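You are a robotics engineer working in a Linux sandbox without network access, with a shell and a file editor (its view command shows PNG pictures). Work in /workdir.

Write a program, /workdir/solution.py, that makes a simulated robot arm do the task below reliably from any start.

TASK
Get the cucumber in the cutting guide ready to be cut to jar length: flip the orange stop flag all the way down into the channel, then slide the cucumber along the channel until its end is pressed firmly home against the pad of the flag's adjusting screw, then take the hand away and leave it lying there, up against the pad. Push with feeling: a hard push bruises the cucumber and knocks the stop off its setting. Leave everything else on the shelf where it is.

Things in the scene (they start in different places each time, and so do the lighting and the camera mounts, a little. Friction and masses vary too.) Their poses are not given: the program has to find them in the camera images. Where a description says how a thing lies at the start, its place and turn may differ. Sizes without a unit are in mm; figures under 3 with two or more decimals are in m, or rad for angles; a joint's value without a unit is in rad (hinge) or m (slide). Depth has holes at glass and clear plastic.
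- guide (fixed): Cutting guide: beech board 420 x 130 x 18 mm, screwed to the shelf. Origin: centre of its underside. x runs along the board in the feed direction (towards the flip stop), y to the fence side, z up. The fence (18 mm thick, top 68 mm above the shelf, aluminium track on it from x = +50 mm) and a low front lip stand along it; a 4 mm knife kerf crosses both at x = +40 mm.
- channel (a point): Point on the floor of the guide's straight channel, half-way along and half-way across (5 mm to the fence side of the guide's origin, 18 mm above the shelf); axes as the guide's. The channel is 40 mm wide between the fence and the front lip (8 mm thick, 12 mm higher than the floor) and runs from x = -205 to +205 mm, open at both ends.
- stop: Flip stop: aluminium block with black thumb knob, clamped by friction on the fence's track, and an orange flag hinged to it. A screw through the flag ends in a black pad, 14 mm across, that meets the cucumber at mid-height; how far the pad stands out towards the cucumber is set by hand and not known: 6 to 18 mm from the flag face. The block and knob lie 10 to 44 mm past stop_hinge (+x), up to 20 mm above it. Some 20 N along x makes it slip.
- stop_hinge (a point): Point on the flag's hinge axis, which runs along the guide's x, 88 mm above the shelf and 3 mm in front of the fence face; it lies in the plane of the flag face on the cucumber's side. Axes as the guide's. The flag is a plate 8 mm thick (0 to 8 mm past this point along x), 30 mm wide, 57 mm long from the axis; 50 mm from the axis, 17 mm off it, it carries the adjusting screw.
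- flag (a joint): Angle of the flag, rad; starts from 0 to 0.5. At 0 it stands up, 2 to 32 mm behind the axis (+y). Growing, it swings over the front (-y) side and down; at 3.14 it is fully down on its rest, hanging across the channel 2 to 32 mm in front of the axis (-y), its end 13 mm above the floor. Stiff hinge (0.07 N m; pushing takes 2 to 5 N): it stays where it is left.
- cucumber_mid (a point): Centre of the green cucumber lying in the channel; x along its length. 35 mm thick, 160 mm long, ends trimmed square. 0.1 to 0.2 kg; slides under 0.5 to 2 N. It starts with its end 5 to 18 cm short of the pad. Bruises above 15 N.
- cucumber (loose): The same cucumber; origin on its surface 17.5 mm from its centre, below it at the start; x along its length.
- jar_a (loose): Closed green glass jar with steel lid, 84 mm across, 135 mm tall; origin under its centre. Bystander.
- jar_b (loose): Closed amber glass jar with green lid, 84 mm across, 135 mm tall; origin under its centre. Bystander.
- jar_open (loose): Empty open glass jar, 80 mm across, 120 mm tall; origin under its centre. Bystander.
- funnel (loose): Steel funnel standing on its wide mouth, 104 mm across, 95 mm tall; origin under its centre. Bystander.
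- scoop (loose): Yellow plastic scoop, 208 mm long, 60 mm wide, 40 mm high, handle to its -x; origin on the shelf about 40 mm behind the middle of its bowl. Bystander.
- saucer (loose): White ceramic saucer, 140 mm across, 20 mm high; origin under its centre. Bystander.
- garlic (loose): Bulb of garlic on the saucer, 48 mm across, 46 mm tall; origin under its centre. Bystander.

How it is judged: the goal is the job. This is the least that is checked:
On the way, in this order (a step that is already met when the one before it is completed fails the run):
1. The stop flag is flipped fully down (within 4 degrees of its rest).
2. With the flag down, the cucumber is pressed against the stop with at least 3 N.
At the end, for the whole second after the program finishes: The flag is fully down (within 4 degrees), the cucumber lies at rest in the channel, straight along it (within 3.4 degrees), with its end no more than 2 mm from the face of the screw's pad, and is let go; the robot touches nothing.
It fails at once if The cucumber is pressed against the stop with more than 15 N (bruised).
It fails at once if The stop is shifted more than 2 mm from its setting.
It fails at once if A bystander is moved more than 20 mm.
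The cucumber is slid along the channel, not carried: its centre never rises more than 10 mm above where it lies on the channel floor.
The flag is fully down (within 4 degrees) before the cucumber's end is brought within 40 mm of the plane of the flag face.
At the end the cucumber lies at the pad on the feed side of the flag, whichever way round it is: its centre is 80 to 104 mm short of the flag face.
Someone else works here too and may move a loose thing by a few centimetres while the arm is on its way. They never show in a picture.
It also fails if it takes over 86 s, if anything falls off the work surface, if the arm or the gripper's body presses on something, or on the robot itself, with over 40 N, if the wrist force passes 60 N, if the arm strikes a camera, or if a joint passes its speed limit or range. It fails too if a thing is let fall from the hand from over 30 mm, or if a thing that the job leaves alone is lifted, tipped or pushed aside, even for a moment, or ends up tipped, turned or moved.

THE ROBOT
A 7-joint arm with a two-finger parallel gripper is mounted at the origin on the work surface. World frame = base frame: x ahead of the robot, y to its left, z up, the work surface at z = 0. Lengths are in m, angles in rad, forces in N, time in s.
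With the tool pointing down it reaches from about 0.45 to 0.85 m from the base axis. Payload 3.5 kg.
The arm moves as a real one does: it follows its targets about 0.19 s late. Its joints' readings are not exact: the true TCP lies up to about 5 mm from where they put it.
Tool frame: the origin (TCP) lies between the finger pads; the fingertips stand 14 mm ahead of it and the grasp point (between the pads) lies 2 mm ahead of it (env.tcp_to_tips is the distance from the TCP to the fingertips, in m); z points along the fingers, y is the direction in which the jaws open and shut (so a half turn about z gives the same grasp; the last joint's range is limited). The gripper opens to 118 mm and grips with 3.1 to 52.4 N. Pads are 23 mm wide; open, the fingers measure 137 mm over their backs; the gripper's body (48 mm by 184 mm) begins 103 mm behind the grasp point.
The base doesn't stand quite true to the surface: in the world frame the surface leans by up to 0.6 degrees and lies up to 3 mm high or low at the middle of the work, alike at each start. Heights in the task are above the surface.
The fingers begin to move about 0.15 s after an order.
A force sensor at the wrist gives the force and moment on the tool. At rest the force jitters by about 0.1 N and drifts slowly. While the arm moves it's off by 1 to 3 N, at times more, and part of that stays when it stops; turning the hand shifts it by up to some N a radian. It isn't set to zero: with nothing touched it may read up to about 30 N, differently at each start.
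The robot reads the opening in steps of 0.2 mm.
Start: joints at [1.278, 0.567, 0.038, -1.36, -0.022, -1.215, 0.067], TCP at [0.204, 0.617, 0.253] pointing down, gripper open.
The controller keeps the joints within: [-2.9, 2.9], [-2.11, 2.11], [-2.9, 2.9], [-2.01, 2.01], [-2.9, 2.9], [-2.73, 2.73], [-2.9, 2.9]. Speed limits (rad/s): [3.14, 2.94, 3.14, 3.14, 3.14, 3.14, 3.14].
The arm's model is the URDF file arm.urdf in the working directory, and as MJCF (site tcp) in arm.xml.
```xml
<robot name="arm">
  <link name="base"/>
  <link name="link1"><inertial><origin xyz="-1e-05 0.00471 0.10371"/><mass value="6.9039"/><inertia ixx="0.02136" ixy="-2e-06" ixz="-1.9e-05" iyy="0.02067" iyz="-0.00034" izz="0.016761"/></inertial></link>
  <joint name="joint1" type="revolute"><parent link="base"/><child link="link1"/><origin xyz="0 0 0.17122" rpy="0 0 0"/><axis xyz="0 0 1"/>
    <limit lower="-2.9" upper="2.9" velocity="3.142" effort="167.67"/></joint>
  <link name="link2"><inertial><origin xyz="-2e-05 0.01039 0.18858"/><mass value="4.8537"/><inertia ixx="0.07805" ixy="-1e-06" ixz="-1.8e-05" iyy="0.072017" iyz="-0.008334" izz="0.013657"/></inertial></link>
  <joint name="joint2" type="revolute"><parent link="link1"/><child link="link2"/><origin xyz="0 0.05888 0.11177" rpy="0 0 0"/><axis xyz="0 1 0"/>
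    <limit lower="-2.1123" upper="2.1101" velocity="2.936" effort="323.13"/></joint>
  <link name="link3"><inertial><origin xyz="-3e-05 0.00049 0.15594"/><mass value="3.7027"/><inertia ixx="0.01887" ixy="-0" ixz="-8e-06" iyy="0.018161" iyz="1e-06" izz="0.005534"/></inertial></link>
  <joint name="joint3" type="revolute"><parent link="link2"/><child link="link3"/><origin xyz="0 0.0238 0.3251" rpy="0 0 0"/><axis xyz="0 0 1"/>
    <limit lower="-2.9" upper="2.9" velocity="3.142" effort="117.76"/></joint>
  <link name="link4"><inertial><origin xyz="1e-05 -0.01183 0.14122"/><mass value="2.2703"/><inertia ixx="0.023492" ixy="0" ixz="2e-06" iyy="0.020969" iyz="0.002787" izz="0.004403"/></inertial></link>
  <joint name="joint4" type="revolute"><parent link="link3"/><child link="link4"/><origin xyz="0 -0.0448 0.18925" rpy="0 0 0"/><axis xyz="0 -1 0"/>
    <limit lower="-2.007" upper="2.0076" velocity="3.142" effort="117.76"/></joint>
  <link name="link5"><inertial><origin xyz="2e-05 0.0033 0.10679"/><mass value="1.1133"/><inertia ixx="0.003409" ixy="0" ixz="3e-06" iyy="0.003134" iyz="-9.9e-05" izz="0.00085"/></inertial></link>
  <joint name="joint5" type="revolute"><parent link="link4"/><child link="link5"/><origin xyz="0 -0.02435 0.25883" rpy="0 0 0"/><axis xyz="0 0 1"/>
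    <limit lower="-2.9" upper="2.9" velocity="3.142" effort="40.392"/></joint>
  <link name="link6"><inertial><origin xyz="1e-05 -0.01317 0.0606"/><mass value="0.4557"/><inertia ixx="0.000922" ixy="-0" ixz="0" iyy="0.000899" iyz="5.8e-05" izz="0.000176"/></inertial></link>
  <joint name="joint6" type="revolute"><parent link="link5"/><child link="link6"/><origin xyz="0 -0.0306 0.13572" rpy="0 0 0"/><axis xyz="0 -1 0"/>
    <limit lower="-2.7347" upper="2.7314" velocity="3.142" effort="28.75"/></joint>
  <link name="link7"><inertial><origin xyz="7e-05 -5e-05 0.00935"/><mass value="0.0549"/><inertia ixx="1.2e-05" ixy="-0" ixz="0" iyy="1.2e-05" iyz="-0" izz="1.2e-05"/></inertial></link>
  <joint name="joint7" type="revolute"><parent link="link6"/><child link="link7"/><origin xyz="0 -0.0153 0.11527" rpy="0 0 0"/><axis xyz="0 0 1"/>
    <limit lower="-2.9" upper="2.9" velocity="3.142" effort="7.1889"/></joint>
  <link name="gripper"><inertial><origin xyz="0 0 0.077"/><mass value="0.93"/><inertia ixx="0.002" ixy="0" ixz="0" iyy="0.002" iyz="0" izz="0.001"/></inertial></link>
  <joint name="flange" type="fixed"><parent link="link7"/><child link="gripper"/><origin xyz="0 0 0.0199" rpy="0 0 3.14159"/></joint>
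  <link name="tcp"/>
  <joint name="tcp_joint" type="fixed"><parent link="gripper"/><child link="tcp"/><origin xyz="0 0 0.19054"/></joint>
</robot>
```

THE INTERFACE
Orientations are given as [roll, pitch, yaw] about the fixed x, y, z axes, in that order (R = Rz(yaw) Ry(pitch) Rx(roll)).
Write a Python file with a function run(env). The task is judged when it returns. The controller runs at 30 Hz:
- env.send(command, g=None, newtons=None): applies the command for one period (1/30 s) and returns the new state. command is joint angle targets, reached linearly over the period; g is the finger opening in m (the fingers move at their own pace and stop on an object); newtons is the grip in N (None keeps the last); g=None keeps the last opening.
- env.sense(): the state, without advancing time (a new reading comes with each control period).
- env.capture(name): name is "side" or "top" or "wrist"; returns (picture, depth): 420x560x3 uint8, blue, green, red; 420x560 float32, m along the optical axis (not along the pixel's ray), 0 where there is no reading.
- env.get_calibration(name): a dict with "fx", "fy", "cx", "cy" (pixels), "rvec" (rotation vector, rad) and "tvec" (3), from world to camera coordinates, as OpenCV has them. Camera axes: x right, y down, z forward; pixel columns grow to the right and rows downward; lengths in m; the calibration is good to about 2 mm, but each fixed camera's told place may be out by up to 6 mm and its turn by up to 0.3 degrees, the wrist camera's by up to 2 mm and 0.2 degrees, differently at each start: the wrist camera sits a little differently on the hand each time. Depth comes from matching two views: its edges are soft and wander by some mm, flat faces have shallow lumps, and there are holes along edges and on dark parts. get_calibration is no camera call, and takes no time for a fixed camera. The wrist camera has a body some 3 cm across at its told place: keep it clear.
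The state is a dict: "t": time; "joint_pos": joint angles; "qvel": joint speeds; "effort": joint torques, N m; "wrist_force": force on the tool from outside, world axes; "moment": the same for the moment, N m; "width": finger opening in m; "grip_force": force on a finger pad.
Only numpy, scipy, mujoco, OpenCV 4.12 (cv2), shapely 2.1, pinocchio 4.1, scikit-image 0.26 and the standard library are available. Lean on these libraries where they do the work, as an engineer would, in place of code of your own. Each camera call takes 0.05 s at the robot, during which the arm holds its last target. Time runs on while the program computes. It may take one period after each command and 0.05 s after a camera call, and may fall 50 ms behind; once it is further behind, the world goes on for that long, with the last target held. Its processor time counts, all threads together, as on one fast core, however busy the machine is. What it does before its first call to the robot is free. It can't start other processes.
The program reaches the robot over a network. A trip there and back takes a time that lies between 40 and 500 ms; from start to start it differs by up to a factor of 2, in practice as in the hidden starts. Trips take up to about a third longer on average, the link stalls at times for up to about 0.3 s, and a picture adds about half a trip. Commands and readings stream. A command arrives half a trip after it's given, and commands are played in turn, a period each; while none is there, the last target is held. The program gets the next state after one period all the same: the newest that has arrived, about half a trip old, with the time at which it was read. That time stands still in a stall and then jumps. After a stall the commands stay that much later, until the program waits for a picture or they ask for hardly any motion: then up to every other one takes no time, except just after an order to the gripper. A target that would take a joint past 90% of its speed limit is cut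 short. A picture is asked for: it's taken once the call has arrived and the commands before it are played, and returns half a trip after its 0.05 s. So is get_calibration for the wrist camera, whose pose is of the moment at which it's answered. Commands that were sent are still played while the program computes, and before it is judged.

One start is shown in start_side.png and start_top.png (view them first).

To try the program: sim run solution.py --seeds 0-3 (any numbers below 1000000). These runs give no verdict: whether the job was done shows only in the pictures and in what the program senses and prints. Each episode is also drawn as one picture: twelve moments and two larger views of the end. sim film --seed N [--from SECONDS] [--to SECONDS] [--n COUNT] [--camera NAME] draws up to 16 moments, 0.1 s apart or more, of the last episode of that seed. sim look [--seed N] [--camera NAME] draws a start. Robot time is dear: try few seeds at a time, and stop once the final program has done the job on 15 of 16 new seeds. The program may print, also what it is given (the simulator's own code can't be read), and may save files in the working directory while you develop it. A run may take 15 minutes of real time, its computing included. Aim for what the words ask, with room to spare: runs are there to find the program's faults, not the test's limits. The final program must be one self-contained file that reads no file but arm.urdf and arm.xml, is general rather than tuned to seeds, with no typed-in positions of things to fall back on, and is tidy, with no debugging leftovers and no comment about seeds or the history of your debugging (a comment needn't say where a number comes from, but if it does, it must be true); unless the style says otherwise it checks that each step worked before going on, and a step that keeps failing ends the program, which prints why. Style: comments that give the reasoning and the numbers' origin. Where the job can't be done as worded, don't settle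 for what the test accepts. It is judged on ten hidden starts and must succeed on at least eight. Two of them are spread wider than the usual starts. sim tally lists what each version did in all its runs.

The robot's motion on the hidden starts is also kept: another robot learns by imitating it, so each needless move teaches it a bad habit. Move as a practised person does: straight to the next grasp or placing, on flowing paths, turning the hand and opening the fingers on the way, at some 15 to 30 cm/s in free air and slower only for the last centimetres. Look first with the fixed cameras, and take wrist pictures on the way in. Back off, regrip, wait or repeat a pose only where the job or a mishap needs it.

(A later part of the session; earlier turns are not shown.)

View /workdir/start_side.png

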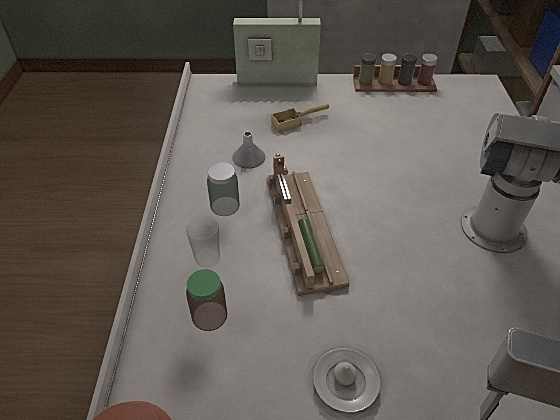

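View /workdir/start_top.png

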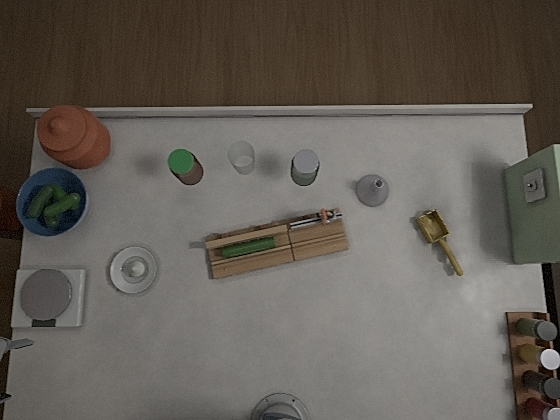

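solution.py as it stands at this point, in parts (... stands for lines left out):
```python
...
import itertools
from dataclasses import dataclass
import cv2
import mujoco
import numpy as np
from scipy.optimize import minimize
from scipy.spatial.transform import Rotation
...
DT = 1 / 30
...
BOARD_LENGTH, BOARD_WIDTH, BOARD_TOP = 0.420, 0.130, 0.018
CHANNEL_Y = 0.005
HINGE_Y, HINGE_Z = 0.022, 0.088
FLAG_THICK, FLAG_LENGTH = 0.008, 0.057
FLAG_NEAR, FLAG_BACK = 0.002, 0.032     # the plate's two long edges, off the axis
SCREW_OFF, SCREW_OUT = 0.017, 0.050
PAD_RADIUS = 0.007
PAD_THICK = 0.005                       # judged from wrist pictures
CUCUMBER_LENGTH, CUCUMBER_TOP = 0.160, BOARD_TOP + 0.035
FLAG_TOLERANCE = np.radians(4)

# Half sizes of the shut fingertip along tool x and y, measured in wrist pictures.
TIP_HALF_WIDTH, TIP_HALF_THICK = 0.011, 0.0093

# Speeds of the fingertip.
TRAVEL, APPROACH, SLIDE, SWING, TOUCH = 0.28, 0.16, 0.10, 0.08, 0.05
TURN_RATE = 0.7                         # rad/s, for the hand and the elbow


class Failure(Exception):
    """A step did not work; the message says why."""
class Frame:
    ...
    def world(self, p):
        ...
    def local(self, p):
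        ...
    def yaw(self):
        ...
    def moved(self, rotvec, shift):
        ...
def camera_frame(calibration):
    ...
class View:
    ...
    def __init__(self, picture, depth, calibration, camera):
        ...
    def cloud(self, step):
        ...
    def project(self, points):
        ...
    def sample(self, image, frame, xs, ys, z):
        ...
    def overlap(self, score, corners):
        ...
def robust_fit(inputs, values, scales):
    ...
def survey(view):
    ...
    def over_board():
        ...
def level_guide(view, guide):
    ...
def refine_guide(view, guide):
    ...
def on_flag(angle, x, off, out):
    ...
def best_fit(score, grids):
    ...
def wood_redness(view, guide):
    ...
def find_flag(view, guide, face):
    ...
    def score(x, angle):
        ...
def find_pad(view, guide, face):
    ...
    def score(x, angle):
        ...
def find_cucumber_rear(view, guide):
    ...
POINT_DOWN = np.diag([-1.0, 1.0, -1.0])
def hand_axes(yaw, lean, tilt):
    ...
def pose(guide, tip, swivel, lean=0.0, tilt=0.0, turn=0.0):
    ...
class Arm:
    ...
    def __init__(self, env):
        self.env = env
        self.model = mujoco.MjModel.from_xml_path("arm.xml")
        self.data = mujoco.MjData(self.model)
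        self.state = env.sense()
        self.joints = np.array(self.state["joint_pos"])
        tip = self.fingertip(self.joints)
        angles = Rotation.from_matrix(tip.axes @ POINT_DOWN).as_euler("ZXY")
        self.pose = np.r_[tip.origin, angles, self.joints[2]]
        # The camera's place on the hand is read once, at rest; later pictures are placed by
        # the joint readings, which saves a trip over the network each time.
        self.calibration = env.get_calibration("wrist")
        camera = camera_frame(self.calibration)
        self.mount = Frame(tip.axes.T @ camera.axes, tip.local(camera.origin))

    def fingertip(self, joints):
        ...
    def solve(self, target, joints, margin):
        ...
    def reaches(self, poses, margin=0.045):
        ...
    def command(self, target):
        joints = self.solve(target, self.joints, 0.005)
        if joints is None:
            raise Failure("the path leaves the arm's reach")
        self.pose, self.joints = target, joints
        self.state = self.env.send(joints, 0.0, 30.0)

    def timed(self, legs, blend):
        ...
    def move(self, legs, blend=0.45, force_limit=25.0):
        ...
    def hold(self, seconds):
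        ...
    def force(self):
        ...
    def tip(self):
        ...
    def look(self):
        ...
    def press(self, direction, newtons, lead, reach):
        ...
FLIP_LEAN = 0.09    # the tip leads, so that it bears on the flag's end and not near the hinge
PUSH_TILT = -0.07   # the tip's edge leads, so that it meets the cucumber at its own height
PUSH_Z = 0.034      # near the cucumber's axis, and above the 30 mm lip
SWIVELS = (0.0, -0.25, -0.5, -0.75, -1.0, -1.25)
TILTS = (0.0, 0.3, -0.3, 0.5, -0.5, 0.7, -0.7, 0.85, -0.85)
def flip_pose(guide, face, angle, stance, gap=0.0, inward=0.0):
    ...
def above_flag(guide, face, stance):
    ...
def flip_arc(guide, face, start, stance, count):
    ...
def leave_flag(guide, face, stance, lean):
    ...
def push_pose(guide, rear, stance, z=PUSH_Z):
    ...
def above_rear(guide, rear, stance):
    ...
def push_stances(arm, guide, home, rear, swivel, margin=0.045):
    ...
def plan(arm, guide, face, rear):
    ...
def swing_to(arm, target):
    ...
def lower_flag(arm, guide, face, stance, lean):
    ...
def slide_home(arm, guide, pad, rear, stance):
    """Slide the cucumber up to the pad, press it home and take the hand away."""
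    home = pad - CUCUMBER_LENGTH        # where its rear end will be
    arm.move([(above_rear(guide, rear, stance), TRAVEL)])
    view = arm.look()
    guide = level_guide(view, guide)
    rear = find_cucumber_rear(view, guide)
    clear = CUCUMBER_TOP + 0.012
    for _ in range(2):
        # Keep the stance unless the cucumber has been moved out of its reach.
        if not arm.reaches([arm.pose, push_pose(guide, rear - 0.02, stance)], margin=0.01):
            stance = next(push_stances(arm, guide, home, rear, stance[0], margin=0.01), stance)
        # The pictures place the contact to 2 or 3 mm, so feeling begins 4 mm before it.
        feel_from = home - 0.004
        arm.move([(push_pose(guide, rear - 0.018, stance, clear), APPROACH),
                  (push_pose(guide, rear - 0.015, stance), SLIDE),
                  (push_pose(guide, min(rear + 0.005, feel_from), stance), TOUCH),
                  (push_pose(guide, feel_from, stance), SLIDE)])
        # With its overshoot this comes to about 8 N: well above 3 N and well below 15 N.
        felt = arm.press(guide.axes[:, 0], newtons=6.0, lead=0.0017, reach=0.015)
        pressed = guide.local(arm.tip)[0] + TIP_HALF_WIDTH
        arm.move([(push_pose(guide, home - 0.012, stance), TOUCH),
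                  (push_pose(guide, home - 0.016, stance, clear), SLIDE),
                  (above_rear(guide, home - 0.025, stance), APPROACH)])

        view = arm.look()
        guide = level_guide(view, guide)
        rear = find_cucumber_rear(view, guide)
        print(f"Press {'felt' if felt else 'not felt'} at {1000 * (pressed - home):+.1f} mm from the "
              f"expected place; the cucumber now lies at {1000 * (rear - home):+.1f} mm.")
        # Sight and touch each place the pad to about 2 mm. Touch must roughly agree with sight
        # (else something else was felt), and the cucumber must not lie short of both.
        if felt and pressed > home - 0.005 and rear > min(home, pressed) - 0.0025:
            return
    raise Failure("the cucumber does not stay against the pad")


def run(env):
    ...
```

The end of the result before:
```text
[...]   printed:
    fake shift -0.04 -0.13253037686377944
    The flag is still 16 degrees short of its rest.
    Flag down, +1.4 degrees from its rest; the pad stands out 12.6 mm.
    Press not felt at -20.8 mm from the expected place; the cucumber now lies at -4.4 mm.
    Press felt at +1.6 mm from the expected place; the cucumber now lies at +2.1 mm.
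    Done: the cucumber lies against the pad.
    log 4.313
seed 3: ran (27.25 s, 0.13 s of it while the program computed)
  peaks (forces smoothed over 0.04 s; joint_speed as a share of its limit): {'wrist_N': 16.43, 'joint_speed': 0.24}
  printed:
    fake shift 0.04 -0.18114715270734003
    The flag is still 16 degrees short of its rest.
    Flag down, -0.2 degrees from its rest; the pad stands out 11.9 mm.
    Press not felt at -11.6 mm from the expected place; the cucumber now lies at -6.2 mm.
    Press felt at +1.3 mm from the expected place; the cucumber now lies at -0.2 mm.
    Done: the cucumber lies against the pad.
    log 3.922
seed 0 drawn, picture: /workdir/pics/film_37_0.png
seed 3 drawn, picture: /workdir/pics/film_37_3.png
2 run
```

```bash
cd /workdir; python - <<'E'
s=open('solution.py').read()
s=s.replace('''        self.joints = np.array(self.state["joint_pos"])
''','''        self.forces = []        # one wrist reading per command
        self.joints = np.array(self.state["joint_pos"])
''')
s=s.replace('''        self.state = self.env.send(joints, 0.0, 30.0)
''','''        self.state = self.env.send(joints, 0.0, 30.0)       # fingers firmly shut
        self.forces.append(self.force)
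''')
s=s.replace('''        # With its overshoot this comes to about 8 N: well above 3 N and well below 15 N.
''','''        # With its overshoot this comes to 7 to 10 N (measured): well above 3 N, well below 15 N.
        begun = len(arm.forces)
''')
s=s.replace('''        print(f"Press {'felt' if felt else 'not felt'} at {1000 * (pressed - home):+.1f} mm from the "
              f"expected place; the cucumber now lies at {1000 * (rear - home):+.1f} mm.")''','''        peak = ((arm.force - arm.forces[begun:]) @ guide.axes[:, 0]).max()
        print(f"Pressed with up to {peak:.1f} N, {1000 * (pressed - home):+.1f} mm from the expected "
              f"place; the cucumber now lies at {1000 * (rear - home):+.1f} mm.")''')
s=s.replace("# Speeds of the fingertip.","# Speeds of the fingertip: free air, the way in and out, pushing the cucumber, swinging the\n# flag, and making or breaking contact.")
open('solution.py','w').write(s)
E
cat solution.py; awk 'length>110' solution.py
```

```text
"""Flip the cutting guide's stop flag down, then slide the cucumber home against its pad.

The shut fingers are used as one blade throughout; nothing is grasped.
  1. The top camera finds the guide, the stop and the cucumber to about a centimetre.
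  2. A wrist picture from above the flag fixes the hinge. The fingertip then rides on the
     flag's back edge round the hinge, and feels for the flag's rest at the end.
  3. A wrist picture on the way back checks the flag and finds the pad; another finds
     the cucumber's rear end, in case it has been moved meanwhile.
  4. The fingertip slides the cucumber up to the pad, presses by feel and lifts away.
Wrist pictures are placed with the same joint readings that place the fingers, so most of
the arm's own error cancels. Units are m, rad, N and s.
"""
import itertools
from dataclasses import dataclass

import cv2
import mujoco
import numpy as np
from scipy.optimize import minimize
from scipy.spatial.transform import Rotation

cv2.setNumThreads(1)    # the pictures are small, and every thread's time counts

DT = 1 / 30

# The guide, in its own frame, from the task's description.
BOARD_LENGTH, BOARD_WIDTH, BOARD_TOP = 0.420, 0.130, 0.018
CHANNEL_Y = 0.005
HINGE_Y, HINGE_Z = 0.022, 0.088
FLAG_THICK, FLAG_LENGTH = 0.008, 0.057
FLAG_NEAR, FLAG_BACK = 0.002, 0.032     # the plate's two long edges, off the axis
SCREW_OFF, SCREW_OUT = 0.017, 0.050
PAD_RADIUS = 0.007
PAD_THICK = 0.005                       # judged from wrist pictures
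CUCUMBER_LENGTH, CUCUMBER_TOP = 0.160, BOARD_TOP + 0.035
FLAG_TOLERANCE = np.radians(4)

# Half sizes of the shut fingertip along tool x and y, measured in wrist pictures.
TIP_HALF_WIDTH, TIP_HALF_THICK = 0.011, 0.0093

# Speeds of the fingertip: free air, the way in and out, pushing the cucumber, swinging the
# flag, and making or breaking contact.
TRAVEL, APPROACH, SLIDE, SWING, TOUCH = 0.28, 0.16, 0.10, 0.08, 0.05
TURN_RATE = 0.7                         # rad/s, for the hand and the elbow


class Failure(Exception):
    """A step did not work; the message says why."""


# ---------------------------------------------------------------- seeing

@dataclass
class Frame:
    """A rigid frame: axes (columns) and origin in the world."""
    axes: np.ndarray
    origin: np.ndarray

    def world(self, p):
        return np.asarray(p) @ self.axes.T + self.origin

    def local(self, p):
        return (np.asarray(p) - self.origin) @ self.axes

    @property
    def yaw(self):
        return np.arctan2(self.axes[1, 0], self.axes[0, 0])

    def moved(self, rotvec, shift):
        """This frame turned and shifted in its own coordinates."""
        return Frame(self.axes @ Rotation.from_rotvec(rotvec).as_matrix(), self.world(shift))


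def camera_frame(calibration):
    axes = cv2.Rodrigues(np.asarray(calibration["rvec"], float))[0].T
    return Frame(axes, -axes @ np.asarray(calibration["tvec"], float))


class View:
    """One picture with its depth, placed in the world."""

    def __init__(self, picture, depth, calibration, camera):
        self.camera = camera
        self.focal = np.array([calibration["fx"], calibration["fy"]])
        self.centre = np.array([calibration["cx"], calibration["cy"]])
        self.depth = depth
        # Colour ratios hardly change with shade or the strength of the light.
        blue, green, red = cv2.split(cv2.GaussianBlur(picture.astype(np.float32), (0, 0), 0.8) + 4)
        self.brightness = (blue + green + red) / 3
        self.warmth = (red - blue) / (red + blue)       # wood against the grey shelf
        self.redness = (red - green) / (red + green)    # flag above wood, cucumber below 0

    def cloud(self, step):
        """World points of every step-th pixel that has depth, and their (row, column)."""
        rows, cols = (step * i for i in np.nonzero(self.depth[::step, ::step]))
        rays = np.c_[(np.c_[cols, rows] - self.centre) / self.focal, np.ones(len(rows))]
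        return self.camera.world(rays * self.depth[rows, cols, None]), (rows, cols)

    def project(self, points):
        p = self.camera.local(points)
        return p[..., :2] / p[..., 2:] * self.focal + self.centre

    def sample(self, image, frame, xs, ys, z):
        """The image over a level grid of the frame; NaN where it is unseen or hidden."""
        points = frame.world(np.stack(np.broadcast_arrays(xs[:, None], ys[None], z), -1))
        pixels = self.project(points).astype(np.float32)
        values = cv2.remap(image, pixels, None, cv2.INTER_LINEAR, borderValue=np.nan)
        seen = cv2.remap(self.depth, pixels, None, cv2.INTER_NEAREST)
        values[(seen > 0) & (seen < self.camera.local(points)[..., 2] - 0.025)] = np.nan
        return values

    def overlap(self, score, corners):
        """Sum of a score image over the outline of a convex solid, to a fraction of a pixel."""
        pixels = self.project(corners)
        low = np.floor(pixels.min(0)).astype(int) - 1
        high = np.ceil(pixels.max(0)).astype(int) + 2
        if (low < 0).any() or (high > score.shape[::-1]).any():
            return -1e6
        size, fine = high - low, 4
        mask = np.zeros(size[::-1] * fine, np.uint8)
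        hull = cv2.convexHull(np.round(((pixels - low + 0.5) * fine - 0.5) * 16).astype(np.int32))
        cv2.fillConvexPoly(mask, hull, 255, shift=4)
        cover = cv2.resize(mask, tuple(size), interpolation=cv2.INTER_AREA) / 255
        return float((cover * score[low[1]:high[1], low[0]:high[0]]).sum())


def robust_fit(inputs, values, scales):
    """Linear fit (slopes, offset) that drops what lies off it by more than each scale in turn."""
    design = np.c_[inputs, np.ones(len(values))]
    fit = np.r_[np.zeros(design.shape[1] - 1), np.median(values)]
    for scale in scales:
        keep = np.abs(design @ fit - values) < scale
        fit = np.linalg.lstsq(design[keep], values[keep], rcond=None)[0]
    return fit


def survey(view):
    """From the top camera: the guide's frame, and the x of the flag face and cucumber's rear."""
    points, pixels = view.cloud(1)
    near = (np.abs(points[:, 2]) < 0.2) & (np.hypot(*points[:, :2].T) < 0.95) & (points[:, 0] > 0.15)
    points, pixels = points[near], tuple(i[near] for i in pixels)
    # This camera's depth is off by up to a centimetre, so slide each point along its ray
    # until its height is the one measured above the shelf.
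    shelf = robust_fit(points[::20, :2], points[::20, 2], (0.02, 0.01, 0.008))
    height = points[:, 2] - points[:, :2] @ shelf[:2] - shelf[2]
    eye = view.camera.origin
    points = eye + (points - eye) * ((height - eye[2]) / (points[:, 2] - eye[2]))[:, None]

    bare = np.abs(height) < 0.005
    warmth, redness = (c[pixels] - np.median(c[pixels][bare]) for c in (view.warmth, view.redness))
    wood = (warmth > 0.09) & (height > 0.004) & (height < 0.09)
    mask = np.zeros(view.depth.shape, np.uint8)
    mask[pixels] = wood
    # Closing bridges the knife kerf and the small holes in the depth.
    labels = cv2.connectedComponents(cv2.morphologyEx(mask, cv2.MORPH_CLOSE, np.ones((5, 5))))[1]
    labels = np.where(wood, labels[pixels], 0)
    boards = []
    for label in 1 + np.nonzero(np.bincount(labels)[1:] > 1500)[0]:
        centre, (a, b), angle = cv2.minAreaRect(points[labels == label, :2].astype(np.float32))
        misfit = abs(max(a, b) - BOARD_LENGTH) + abs(min(a, b) - BOARD_WIDTH)
        boards.append((misfit, centre, np.radians(angle + 90 * (b > a))))
    if not boards or min(boards)[0] > 0.07:
        raise Failure("the top camera shows no board of the guide's size")
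    _, centre, yaw = min(boards)
    guide = Frame(np.eye(3), np.zeros(3)).moved([0, 0, yaw], [*centre, 0])

    def over_board():
        p = guide.local(points)
        return p, (np.abs(p[:, 0]) < BOARD_LENGTH / 2 + 0.03) & (np.abs(p[:, 1]) < BOARD_WIDTH / 2)

    p, inside = over_board()
    if np.median(p[inside & (height > 0.055), 1]) < 0:      # the fence marks the +y side
        guide = guide.moved([0, 0, np.pi], np.zeros(3))
        p, inside = over_board()
    flag = inside & (height > 0.105) & (p[:, 0] > 0.05) & (redness > 0.1)
    cucumber = inside & (np.abs(p[:, 1] - CHANNEL_Y) < 0.025) & (height > 0.025) & (redness < -0.04)
    if flag.sum() < 3:      # so thin a plate can fall in a hole in the depth; the block is beside it
        flag = inside & (height > 0.09) & (p[:, 0] > 0.05)
    if flag.sum() < 3 or cucumber.sum() < 50:
        raise Failure("the top camera does not show the stop and the cucumber on the guide")
    return (guide, np.median(p[flag, 0]) - FLAG_THICK / 2,
            np.mean(np.percentile(p[cucumber, 0], [5, 95])) - CUCUMBER_LENGTH / 2)


def level_guide(view, guide):
    """Lay the guide's frame on the shelf and the board's front strip, as this picture has them."""
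    p = guide.local(view.cloud(4)[0])
    on_board = (np.abs(p[:, 0]) < 0.19) & (np.abs(p[:, 1] + 0.044) < 0.008)
    beside = np.abs(np.abs(p[:, 1]) - 0.12) < 0.04
    p[on_board, 2] -= BOARD_TOP
    p = p[(on_board | beside) & (np.abs(p[:, 2]) < 0.012)]
    if len(p) < 200:
        raise Failure("the wrist camera does not show the shelf beside the guide")
    dx, dy, dz = robust_fit(p[:, :2], p[:, 2], (0.008, 0.004, 0.003))
    return guide.moved([dy, -dx, 0], [0, 0, dz])


def refine_guide(view, guide):
    """Level the guide's frame and line it up with the board's front edge."""
    guide = level_guide(view, guide)
    # The edge is taken from colour, which is sharper than depth. Each line of samples runs
    # from the shelf onto the board, so its share of shelf colour says where the edge is.
    reach, step = 0.025, 0.0005
    xs = np.arange(-0.19, 0.19, 0.002)
    ys = -BOARD_WIDTH / 2 + np.arange(-reach + step / 2, reach, step)
    lines = view.sample(view.warmth, guide, xs, ys, BOARD_TOP)
    outer, inner = lines[:, :8].mean(1), lines[:, -8:].mean(1)
    good = np.isfinite(lines).all(1) & (inner - outer > 0.08)
    if good.sum() < 20:
        raise Failure("the wrist camera does not show the board's front edge")
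    edge = (lines < (outer + inner)[:, None] / 2)[good].sum(1) * step - reach
    slope, offset = robust_fit(xs[good], edge, (0.01, 0.003, 0.0015))
    return guide.moved([0, 0, slope], [0, offset, 0])


def on_flag(angle, x, off, out):
    """Guide coordinates of points of the flag: off the axis sideways, and out along its length."""
    c, s = np.cos(angle), np.sin(angle)
    return np.stack(np.broadcast_arrays(x, HINGE_Y + c * off - s * out, HINGE_Z + s * off + c * out), -1)


def best_fit(score, grids):
    """The parameters with the highest score: first on the grids, then polished."""
    start = np.array(max(itertools.product(*grids), key=lambda v: score(*v)))
    steps = np.diag([g[1] - g[0] for g in grids])
    result = minimize(lambda v: -score(*v), start, method="Nelder-Mead",
                      options={"initial_simplex": np.vstack([start, start + steps / 2]), "maxfev": 40})
    return result.x, -result.fun


def wood_redness(view, guide):
    """The board's own colour in this light, from its bare front strip."""
    return np.nanmedian(view.sample(view.redness, guide, np.arange(-0.2, 0.2, 0.005),
                                    np.arange(-0.06, -0.03, 0.005), BOARD_TOP))


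def find_flag(view, guide, face):
    """The x of the flag face, near `face`, and the flag's angle."""
    # From above, a raised and a lowered flag can have much the same outline, so depth gives
    # the rough place. Shaded wood is reddish too: the floor, lip and fence are left out.
    wood = wood_redness(view, guide)
    points, pixels = view.cloud(1)
    x, y, z = guide.local(points).T
    radius = np.hypot(y - HINGE_Y, z - HINGE_Z)
    swept = (np.abs(x - face) < 0.035) & (radius < 0.07) & (z > 0.032) & ((y < 0.02) | (z > 0.08))
    plate = swept & (radius > 0.015) & (view.redness[pixels] > wood + 0.03)
    if plate.sum() < 200:
        raise Failure("the wrist camera does not show the flag")
    bearing = np.arctan2(np.median(z[plate]) - HINGE_Z, np.median(y[plate]) - HINGE_Y)
    rough = (bearing - np.arctan2(FLAG_LENGTH, FLAG_NEAR + FLAG_BACK) + 1) % (2 * np.pi) - 1

    # The plate's outline gives the exact place. Glare can wash the orange out, so it is
    # judged against the flag's own colour in this picture, and depth gets an equal vote.
    contrast = np.median(view.redness[pixels][plate]) - wood
    orange = np.clip(4 * ((view.redness - wood) / contrast - 0.5), -1, 1)
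    orange[pixels] += np.where(swept, 1, -1)
    corners = np.array(list(itertools.product(
        (0, FLAG_THICK), (FLAG_NEAR, FLAG_BACK), (0, FLAG_LENGTH)))).T

    def score(x, angle):
        return view.overlap(orange, guide.world(on_flag(angle, x + corners[0], *corners[1:])))

    (face, angle), matched = best_fit(score, (np.median(x[plate]) + np.arange(-0.009, 0.004, 0.003),
                                              rough + np.arange(-0.45, 0.61, 0.15)))
    if matched < 500:
        raise Failure("the orange seen by the wrist camera does not fit the flag")
    return face, angle


def find_pad(view, guide, face):
    """The x of the pad's face, and the angle of the lowered flag, from the pad's outline."""
    # The Laplacian summed over an outline is the step in brightness across it, so this seeks
    # a sharp dark disc, in light or in shade. Depth rules out shadows lying on the floor.
    black = cv2.Laplacian(cv2.GaussianBlur(np.log(view.brightness + 10), (0, 0), 0.8), cv2.CV_32F)
    points, pixels = view.cloud(1)
    black[pixels] -= 0.05 * (guide.local(points)[:, 2] < BOARD_TOP + 0.005)
    rim = np.tile(np.linspace(0, 2 * np.pi, 16, endpoint=False), 2)
    along = np.repeat([0, PAD_THICK], 16)

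    def score(x, angle):
        return view.overlap(black, guide.world(on_flag(
            angle, x + along, SCREW_OFF + PAD_RADIUS * np.cos(rim), SCREW_OUT + PAD_RADIUS * np.sin(rim))))

    (pad, angle), matched = best_fit(score, (face - np.arange(0.004, 0.0201, 0.001),
                                             np.pi + np.arange(-0.3, 0.11, 0.04)))
    if matched < 2:
        raise Failure("the wrist camera does not show the pad")
    return pad, angle


def find_cucumber_rear(view, guide):
    """The x at which the green skin begins, along the cucumber's top line."""
    step = 0.0005
    xs = np.arange(-0.30, 0.12, step)
    ys = CHANNEL_Y + np.arange(-0.004, 0.0041, 0.001)
    line = np.median(view.sample(view.redness, guide, xs, ys, CUCUMBER_TOP), axis=1)
    # The cut end is pale, about half-way from wood to skin, and must not count as skin.
    wood, skin = wood_redness(view, guide), np.nanpercentile(line, 10)
    green = line < min(skin + 0.3 * (wood - skin), wood - 0.08)
    run = 30        # 15 mm of unbroken green
    starts = np.nonzero(np.convolve(green, np.ones(run), "valid") == run)[0]
    if not len(starts) or np.isnan(line[starts[0] - 1]):
        raise Failure("the wrist camera does not show the cucumber's rear end")
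    return xs[starts[0]]


# ---------------------------------------------------------------- moving
< truncated lines 308-352 >
...ose by Newton's method; None if not `margin` inside their ranges."""
        axes = hand_axes(*target[3:6])
        joints, free, jacobian = joints.copy(), [0, 1, 3, 4, 5, 6], np.zeros((6, 7))
        joints[2] = target[6]
        for _ in range(30):
            tip = self.fingertip(joints)
            error = np.r_[target[:3] - tip.origin, cv2.Rodrigues(axes @ tip.axes.T)[0].ravel()]
            if np.abs(error).max() < 2e-5:
                low, high = self.model.jnt_range.T
                return joints if ((joints > low + margin) & (joints < high - margin)).all() else None
            mujoco.mj_comPos(self.model, self.data)
            mujoco.mj_jac(self.model, self.data, jacobian[:3], jacobian[3:], tip.origin,
                          self.model.site("tcp").bodyid[0])
            step = np.linalg.solve(jacobian[:, free], error)
            joints[free] += step * min(1, 0.4 / np.abs(step).max())
        return None

    def reaches(self, poses, margin=0.045):
        """Whether the way through these poses is in reach.

        The default margin, at the elbow, is some 15 mm of reach: room for the top camera's error.
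        """
        joints = self.joints
        for a, b in zip(poses, poses[1:]):
            for target in np.linspace(a, b, 4):
                joints = self.solve(target, joints, margin)
                if joints is None or joints[5] > -0.25:     # near joint 6 = 0 the wrist would spin
                    return False
                if self.data.body("link4").xpos[2] < 0.28:  # keeps the elbow's housing over the jars
                    return False
        return True

    def command(self, target):
        joints = self.solve(target, self.joints, 0.005)
        if joints is None:
            raise Failure("the path leaves the arm's reach")
        self.pose, self.joints = target, joints
        self.state = self.env.send(joints, 0.0, 30.0)       # fingers firmly shut
        self.forces.append(self.force)

    def timed(self, legs, blend):
        """One pose per period through the (pose, speed) legs, corners rounded over `blend` s."""
        poses = np.array([self.pose] + [target for target, _ in legs])
        change = np.diff(poses, axis=0)
        durations = np.maximum(np.linalg.norm(change[:, :3], axis=1) / [speed for _, speed in legs],
                               np.abs(change[:, 3:]).max(1) / TURN_RATE)
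        times = np.r_[0, np.cumsum(durations + 1e-6)]
        window = np.hanning(round(blend / DT) + 2)[1:-1]
        ticks = DT * np.arange(2 - len(window), times[-1] / DT + len(window))
        return np.stack([np.convolve(np.interp(ticks, times, column), window / window.sum(), "valid")
                         for column in poses.T], 1)

    def move(self, legs, blend=0.45, force_limit=25.0):
        """Follow the legs; on an unexpected force, go back along the path until it is gone."""
        calm, path = self.force.copy(), self.timed(legs, blend)
        for i, target in enumerate(path):
            self.command(target)
            if np.linalg.norm(self.force - calm) > force_limit:
                for back in path[max(0, i - 40):i][::-1]:
                    self.command(back)
                raise Failure("the hand ran into something")

    def hold(self, seconds):
        for _ in range(round(seconds / DT)):
            self.command(self.pose)

    @property
    def force(self):
        return np.asarray(self.state["wrist_force"])

    @property
    def tip(self):
        return self.fingertip(self.state["joint_pos"]).origin

    def look(self):
        self.hold(0.2)      # the arm's lag: it is all but still when the picture is taken
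        picture, depth = self.env.capture("wrist")
        self.state = self.env.sense()
        tip = self.fingertip(self.state["joint_pos"])
        return View(picture, depth, self.calibration,
                    Frame(tip.axes @ self.mount.axes, tip.world(self.mount.origin)))

    def press(self, direction, newtons, lead, reach):
        """Feel forward until the resistance rises by `newtons`; False if it doesn't within `reach`.

        Readings come late by an unknown time, but the arm acts as a spring (about 5 N/mm along
        the channel, measured): the force is set by how far the target is ahead of the fingertip.
        So the target advances briskly only while it is less than `lead` ahead of the last
        reading, and otherwise creeps. That bounds the overshoot even when the link stalls.
        """
        start, advance, readings = self.pose, 0.0, []
        while advance < reach:
            # Most readings date from before the contact, so a low quantile of them is the zero:
            # it takes in sliding friction and whatever error the last move left in the sensor.
            readings.append(-self.force @ direction)
            rise = min(readings[-2:]) - np.percentile(readings, 30)
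            if rise > newtons:
                return True
            ahead = (self.pose[:3] - self.tip) @ direction
            creep = lead * np.clip(1 - rise / newtons, 0.4, 0.8)        # per second
            advance += DT * np.clip((lead - ahead) / 0.1, creep, 4 * lead)
            self.command(start + np.r_[advance * direction, np.zeros(4)])
        return False


# ---------------------------------------------------------------- the job

FLIP_LEAN = 0.09    # the tip leads, so that it bears on the flag's end and not near the hinge
PUSH_TILT = -0.07   # the tip's edge leads, so that it meets the cucumber at its own height
PUSH_Z = 0.034      # near the cucumber's axis, and above the 30 mm lip
SWIVELS = (0.0, -0.25, -0.5, -0.75, -1.0, -1.25)
TILTS = (0.0, 0.3, -0.3, 0.5, -0.5, 0.7, -0.7, 0.85, -0.85)


def flip_pose(guide, face, angle, stance, gap=0.0, inward=0.0):
    """The fingertip `gap` off the back edge of the flag at this angle, `inward` of its usual place."""
    swivel, tilt = stance
    tilt *= np.interp(angle, [0, 1.9], [0.35, 1])   # taken up as the flag swings towards the base
    turn = 0.4 * tilt                               # carries the tilted wrist further out still
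    lean = FLIP_LEAN * np.clip(angle / np.pi, 0, 1) ** 2
    axes = hand_axes(turn, lean, tilt)
    normal = np.array([0, np.cos(angle), np.sin(angle)])
    # The edge lies 32 mm off the axis and the finger's friction is near 1, so a tip that
    # slid towards the hinge would lock the flag. It is made to slide outwards instead.
    ride = np.interp(angle, [0, np.pi / 2, np.pi], [0.034, 0.039, 0.042]) - inward
    tip = on_flag(angle, face + FLAG_THICK / 2,
                  FLAG_BACK + gap + TIP_HALF_THICK * abs(normal @ axes[:, 1]), ride)
    # A tilted tip touches with its lower corner, so that corner is the one put on the flag.
    tip += axes[:, 0] * TIP_HALF_WIDTH * np.clip(tilt / 0.5, -1, 1)
    return pose(guide, tip, swivel, lean, tilt, turn)


def above_flag(guide, face, stance):
    """Clear of the flag and the jars (135 mm), with the flag in view ahead of the fingers."""
    return pose(guide, [face + 0.015, 0.065, 0.19], stance[0])


def flip_arc(guide, face, start, stance, count):
    """From a centimetre behind the flag at `start` round to its rest.

    The edge rises as it starts to swing, so the fingertip comes in low and meets it rising.
    Joint friction leaves the arm 2 to 4 mm short at the end, so the arc runs a little over.
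    """
    return [flip_pose(guide, face, angle, stance,
                      gap=np.interp(angle - start, [-0.15, 0.1], [0.008, 0]),
                      inward=np.interp(angle - start, [-0.15, 0.4], [0.008, 0]))
            for angle in np.linspace(start - 0.15, np.pi + 0.03, count)]


def leave_flag(guide, face, stance, lean):
    """Straight off the lowered flag, then up in front of the channel with the pad in view."""
    return [flip_pose(guide, face, np.pi, stance, gap=0.008),
            pose(guide, [face, -0.035, 0.115], stance[0], lean)]


def push_pose(guide, rear, stance, z=PUSH_Z):
    """The fingertip's leading edge at x = rear; leaning over the fence, it keeps further from it."""
    swivel, lean = stance
    return pose(guide, [rear - TIP_HALF_WIDTH, CHANNEL_Y - 0.001 + 0.025 * min(lean, 0), z],
                swivel, lean, PUSH_TILT)


def above_rear(guide, rear, stance):
    """Over the front lip, so that the fingers don't hide the cucumber's end."""
    return pose(guide, [rear, -0.035, 0.10], *stance, PUSH_TILT)


def push_stances(arm, guide, home, rear, swivel, margin=0.045):
    """The (swivel, lean) pairs that reach the whole push, best first.

    A lean with the fingers towards the fence lifts the gripper's body clear of the jars.
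    Close to the base, where the jars are far off, the hand may lean the other way for reach.
    """
    for lean, other in itertools.product(np.arange(0.08, -0.41, -0.08), SWIVELS):
        stance = (other, lean)
        if other <= swivel and arm.reaches(
                [above_rear(guide, home - 0.025, stance), push_pose(guide, home, stance),
                 push_pose(guide, rear - 0.02, stance), above_rear(guide, rear, stance)], margin):
            yield stance


def plan(arm, guide, face, rear):
    """Stances for the flip, the look after it and the push: as upright as the reach allows.

    Close to the base the elbow folds to its limit. Swinging the elbow out gains up to 9 cm;
    beyond that the hand is tilted so that the wrist stays further out than the fingertip.
    """
    for tilt, swivel in itertools.product(TILTS, SWIVELS):
        flip = (swivel, tilt)
        if not arm.reaches([flip_pose(guide, face, np.pi, flip, gap=0.008),
                            *flip_arc(guide, face, 0, flip, 6)[::-1], above_flag(guide, face, flip)]):
            continue
        for push in push_stances(arm, guide, face - CUCUMBER_LENGTH, rear, swivel):
            for lean in np.arange(0, -0.51, -0.1):
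                if arm.reaches(leave_flag(guide, face, flip, lean) + [above_rear(guide, rear, push)]):
                    return flip, lean, push
    raise Failure("the guide is out of the arm's reach")


def swing_to(arm, target):
    """Legs of an arc about the base: the straight line would pass too close to it."""
    poses = np.linspace(arm.pose, target, 12)
    ends = poses[[0, -1], :2]
    radius = np.linspace(*np.hypot(*ends.T), len(poses))
    bearing = np.linspace(*np.arctan2(ends[:, 1], ends[:, 0]), len(poses))
    poses[:, 0], poses[:, 1] = radius * np.cos(bearing), radius * np.sin(bearing)
    return [(p, TRAVEL) for p in poses[1:]]


def lower_flag(arm, guide, face, stance, lean):
    """Flip the flag onto its rest. Returns the refined guide and the x of the pad's face."""
    arm.move(swing_to(arm, above_flag(guide, face, stance)), blend=0.7)
    view = arm.look()
    guide = refine_guide(view, guide)
    face, angle = find_flag(view, guide, face)
    for attempt in range(3):
        arc = flip_arc(guide, face, angle, stance, 20)
        legs = [(arc[0], APPROACH)] + [(p, SWING) for p in arc[1:]]
        if attempt:     # coming from the front of the flag, go over it
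            over = [np.r_[p[:2], guide.origin[2] + 0.18, p[3:]] for p in (arm.pose, arc[0])]
            legs = [(p, APPROACH) for p in over] + legs
        arm.move(legs)
        # Steeper than the edge's own path (32 down to 42 across), so that friction helps it home.
        arm.press(guide.axes @ [0, 0.6, -0.8], newtons=3.5, lead=0.003, reach=0.012)
        off, up = leave_flag(guide, face, stance, lean)
        arm.move([(off, TOUCH), (up, APPROACH)])

        view = arm.look()
        guide = refine_guide(view, guide)
        face, angle = find_flag(view, guide, face)
        if angle > np.pi - 0.3:     # seen from above, the pad tells the last degrees better
            pad, angle = find_pad(view, guide, face)
            if angle > np.pi - FLAG_TOLERANCE:
                print(f"Flag down, {np.degrees(np.pi - angle):+.1f} degrees from its rest; "
                      f"the pad stands out {1000 * (face - pad):.1f} mm.")
                return guide, pad
        print(f"The flag is still {np.degrees(np.pi - angle):.0f} degrees short of its rest.")
    raise Failure("the flag will not go fully down")


def slide_home(arm, guide, pad, rear, stance):
    """Slide the cucumber up to the pad, press it home and take the hand away."""
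    home = pad - CUCUMBER_LENGTH        # where its rear end will be
    arm.move([(above_rear(guide, rear, stance), TRAVEL)])
    view = arm.look()
    guide = level_guide(view, guide)
    rear = find_cucumber_rear(view, guide)
    clear = CUCUMBER_TOP + 0.012
    for _ in range(2):
        # Keep the stance unless the cucumber has been moved out of its reach.
        if not arm.reaches([arm.pose, push_pose(guide, rear - 0.02, stance)], margin=0.01):
            stance = next(push_stances(arm, guide, home, rear, stance[0], margin=0.01), stance)
        # The pictures place the contact to 2 or 3 mm, so feeling begins 4 mm before it.
        feel_from = home - 0.004
        arm.move([(push_pose(guide, rear - 0.018, stance, clear), APPROACH),
                  (push_pose(guide, rear - 0.015, stance), SLIDE),
                  (push_pose(guide, min(rear + 0.005, feel_from), stance), TOUCH),
                  (push_pose(guide, feel_from, stance), SLIDE)])
        # With its overshoot this comes to 7 to 10 N (measured): well above 3 N, well below 15 N.
        begun = len(arm.forces)
        felt = arm.press(guide.axes[:, 0], newtons=6.0, lead=0.0017, reach=0.015)
        pressed = guide.local(arm.tip)[0] + TIP_HALF_WIDTH
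        arm.move([(push_pose(guide, home - 0.012, stance), TOUCH),
                  (push_pose(guide, home - 0.016, stance, clear), SLIDE),
                  (above_rear(guide, home - 0.025, stance), APPROACH)])

        view = arm.look()
        guide = level_guide(view, guide)
        rear = find_cucumber_rear(view, guide)
        peak = ((arm.force - arm.forces[begun:]) @ guide.axes[:, 0]).max()
        print(f"Pressed with up to {peak:.1f} N, {1000 * (pressed - home):+.1f} mm from the expected "
              f"place; the cucumber now lies at {1000 * (rear - home):+.1f} mm.")
        # Sight and touch each place the pad to about 2 mm. Touch must roughly agree with sight
        # (else something else was felt), and the cucumber must not lie short of both.
        if felt and pressed > home - 0.005 and rear > min(home, pressed) - 0.0025:
            return
    raise Failure("the cucumber does not stay against the pad")


def run(env):
    try:
        arm = Arm(env)
        top = env.get_calibration("top")
        guide, face, rear = survey(View(*env.capture("top"), top, camera_frame(top)))
        flip, lean, push = plan(arm, guide, face, rear)
        guide, pad = lower_flag(arm, guide, face, flip, lean)
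        slide_home(arm, guide, pad, rear, push)
        print("Done: the cucumber lies against the pad.")
    except Failure as reason:
        print(f"Stopped: {reason}.")
```

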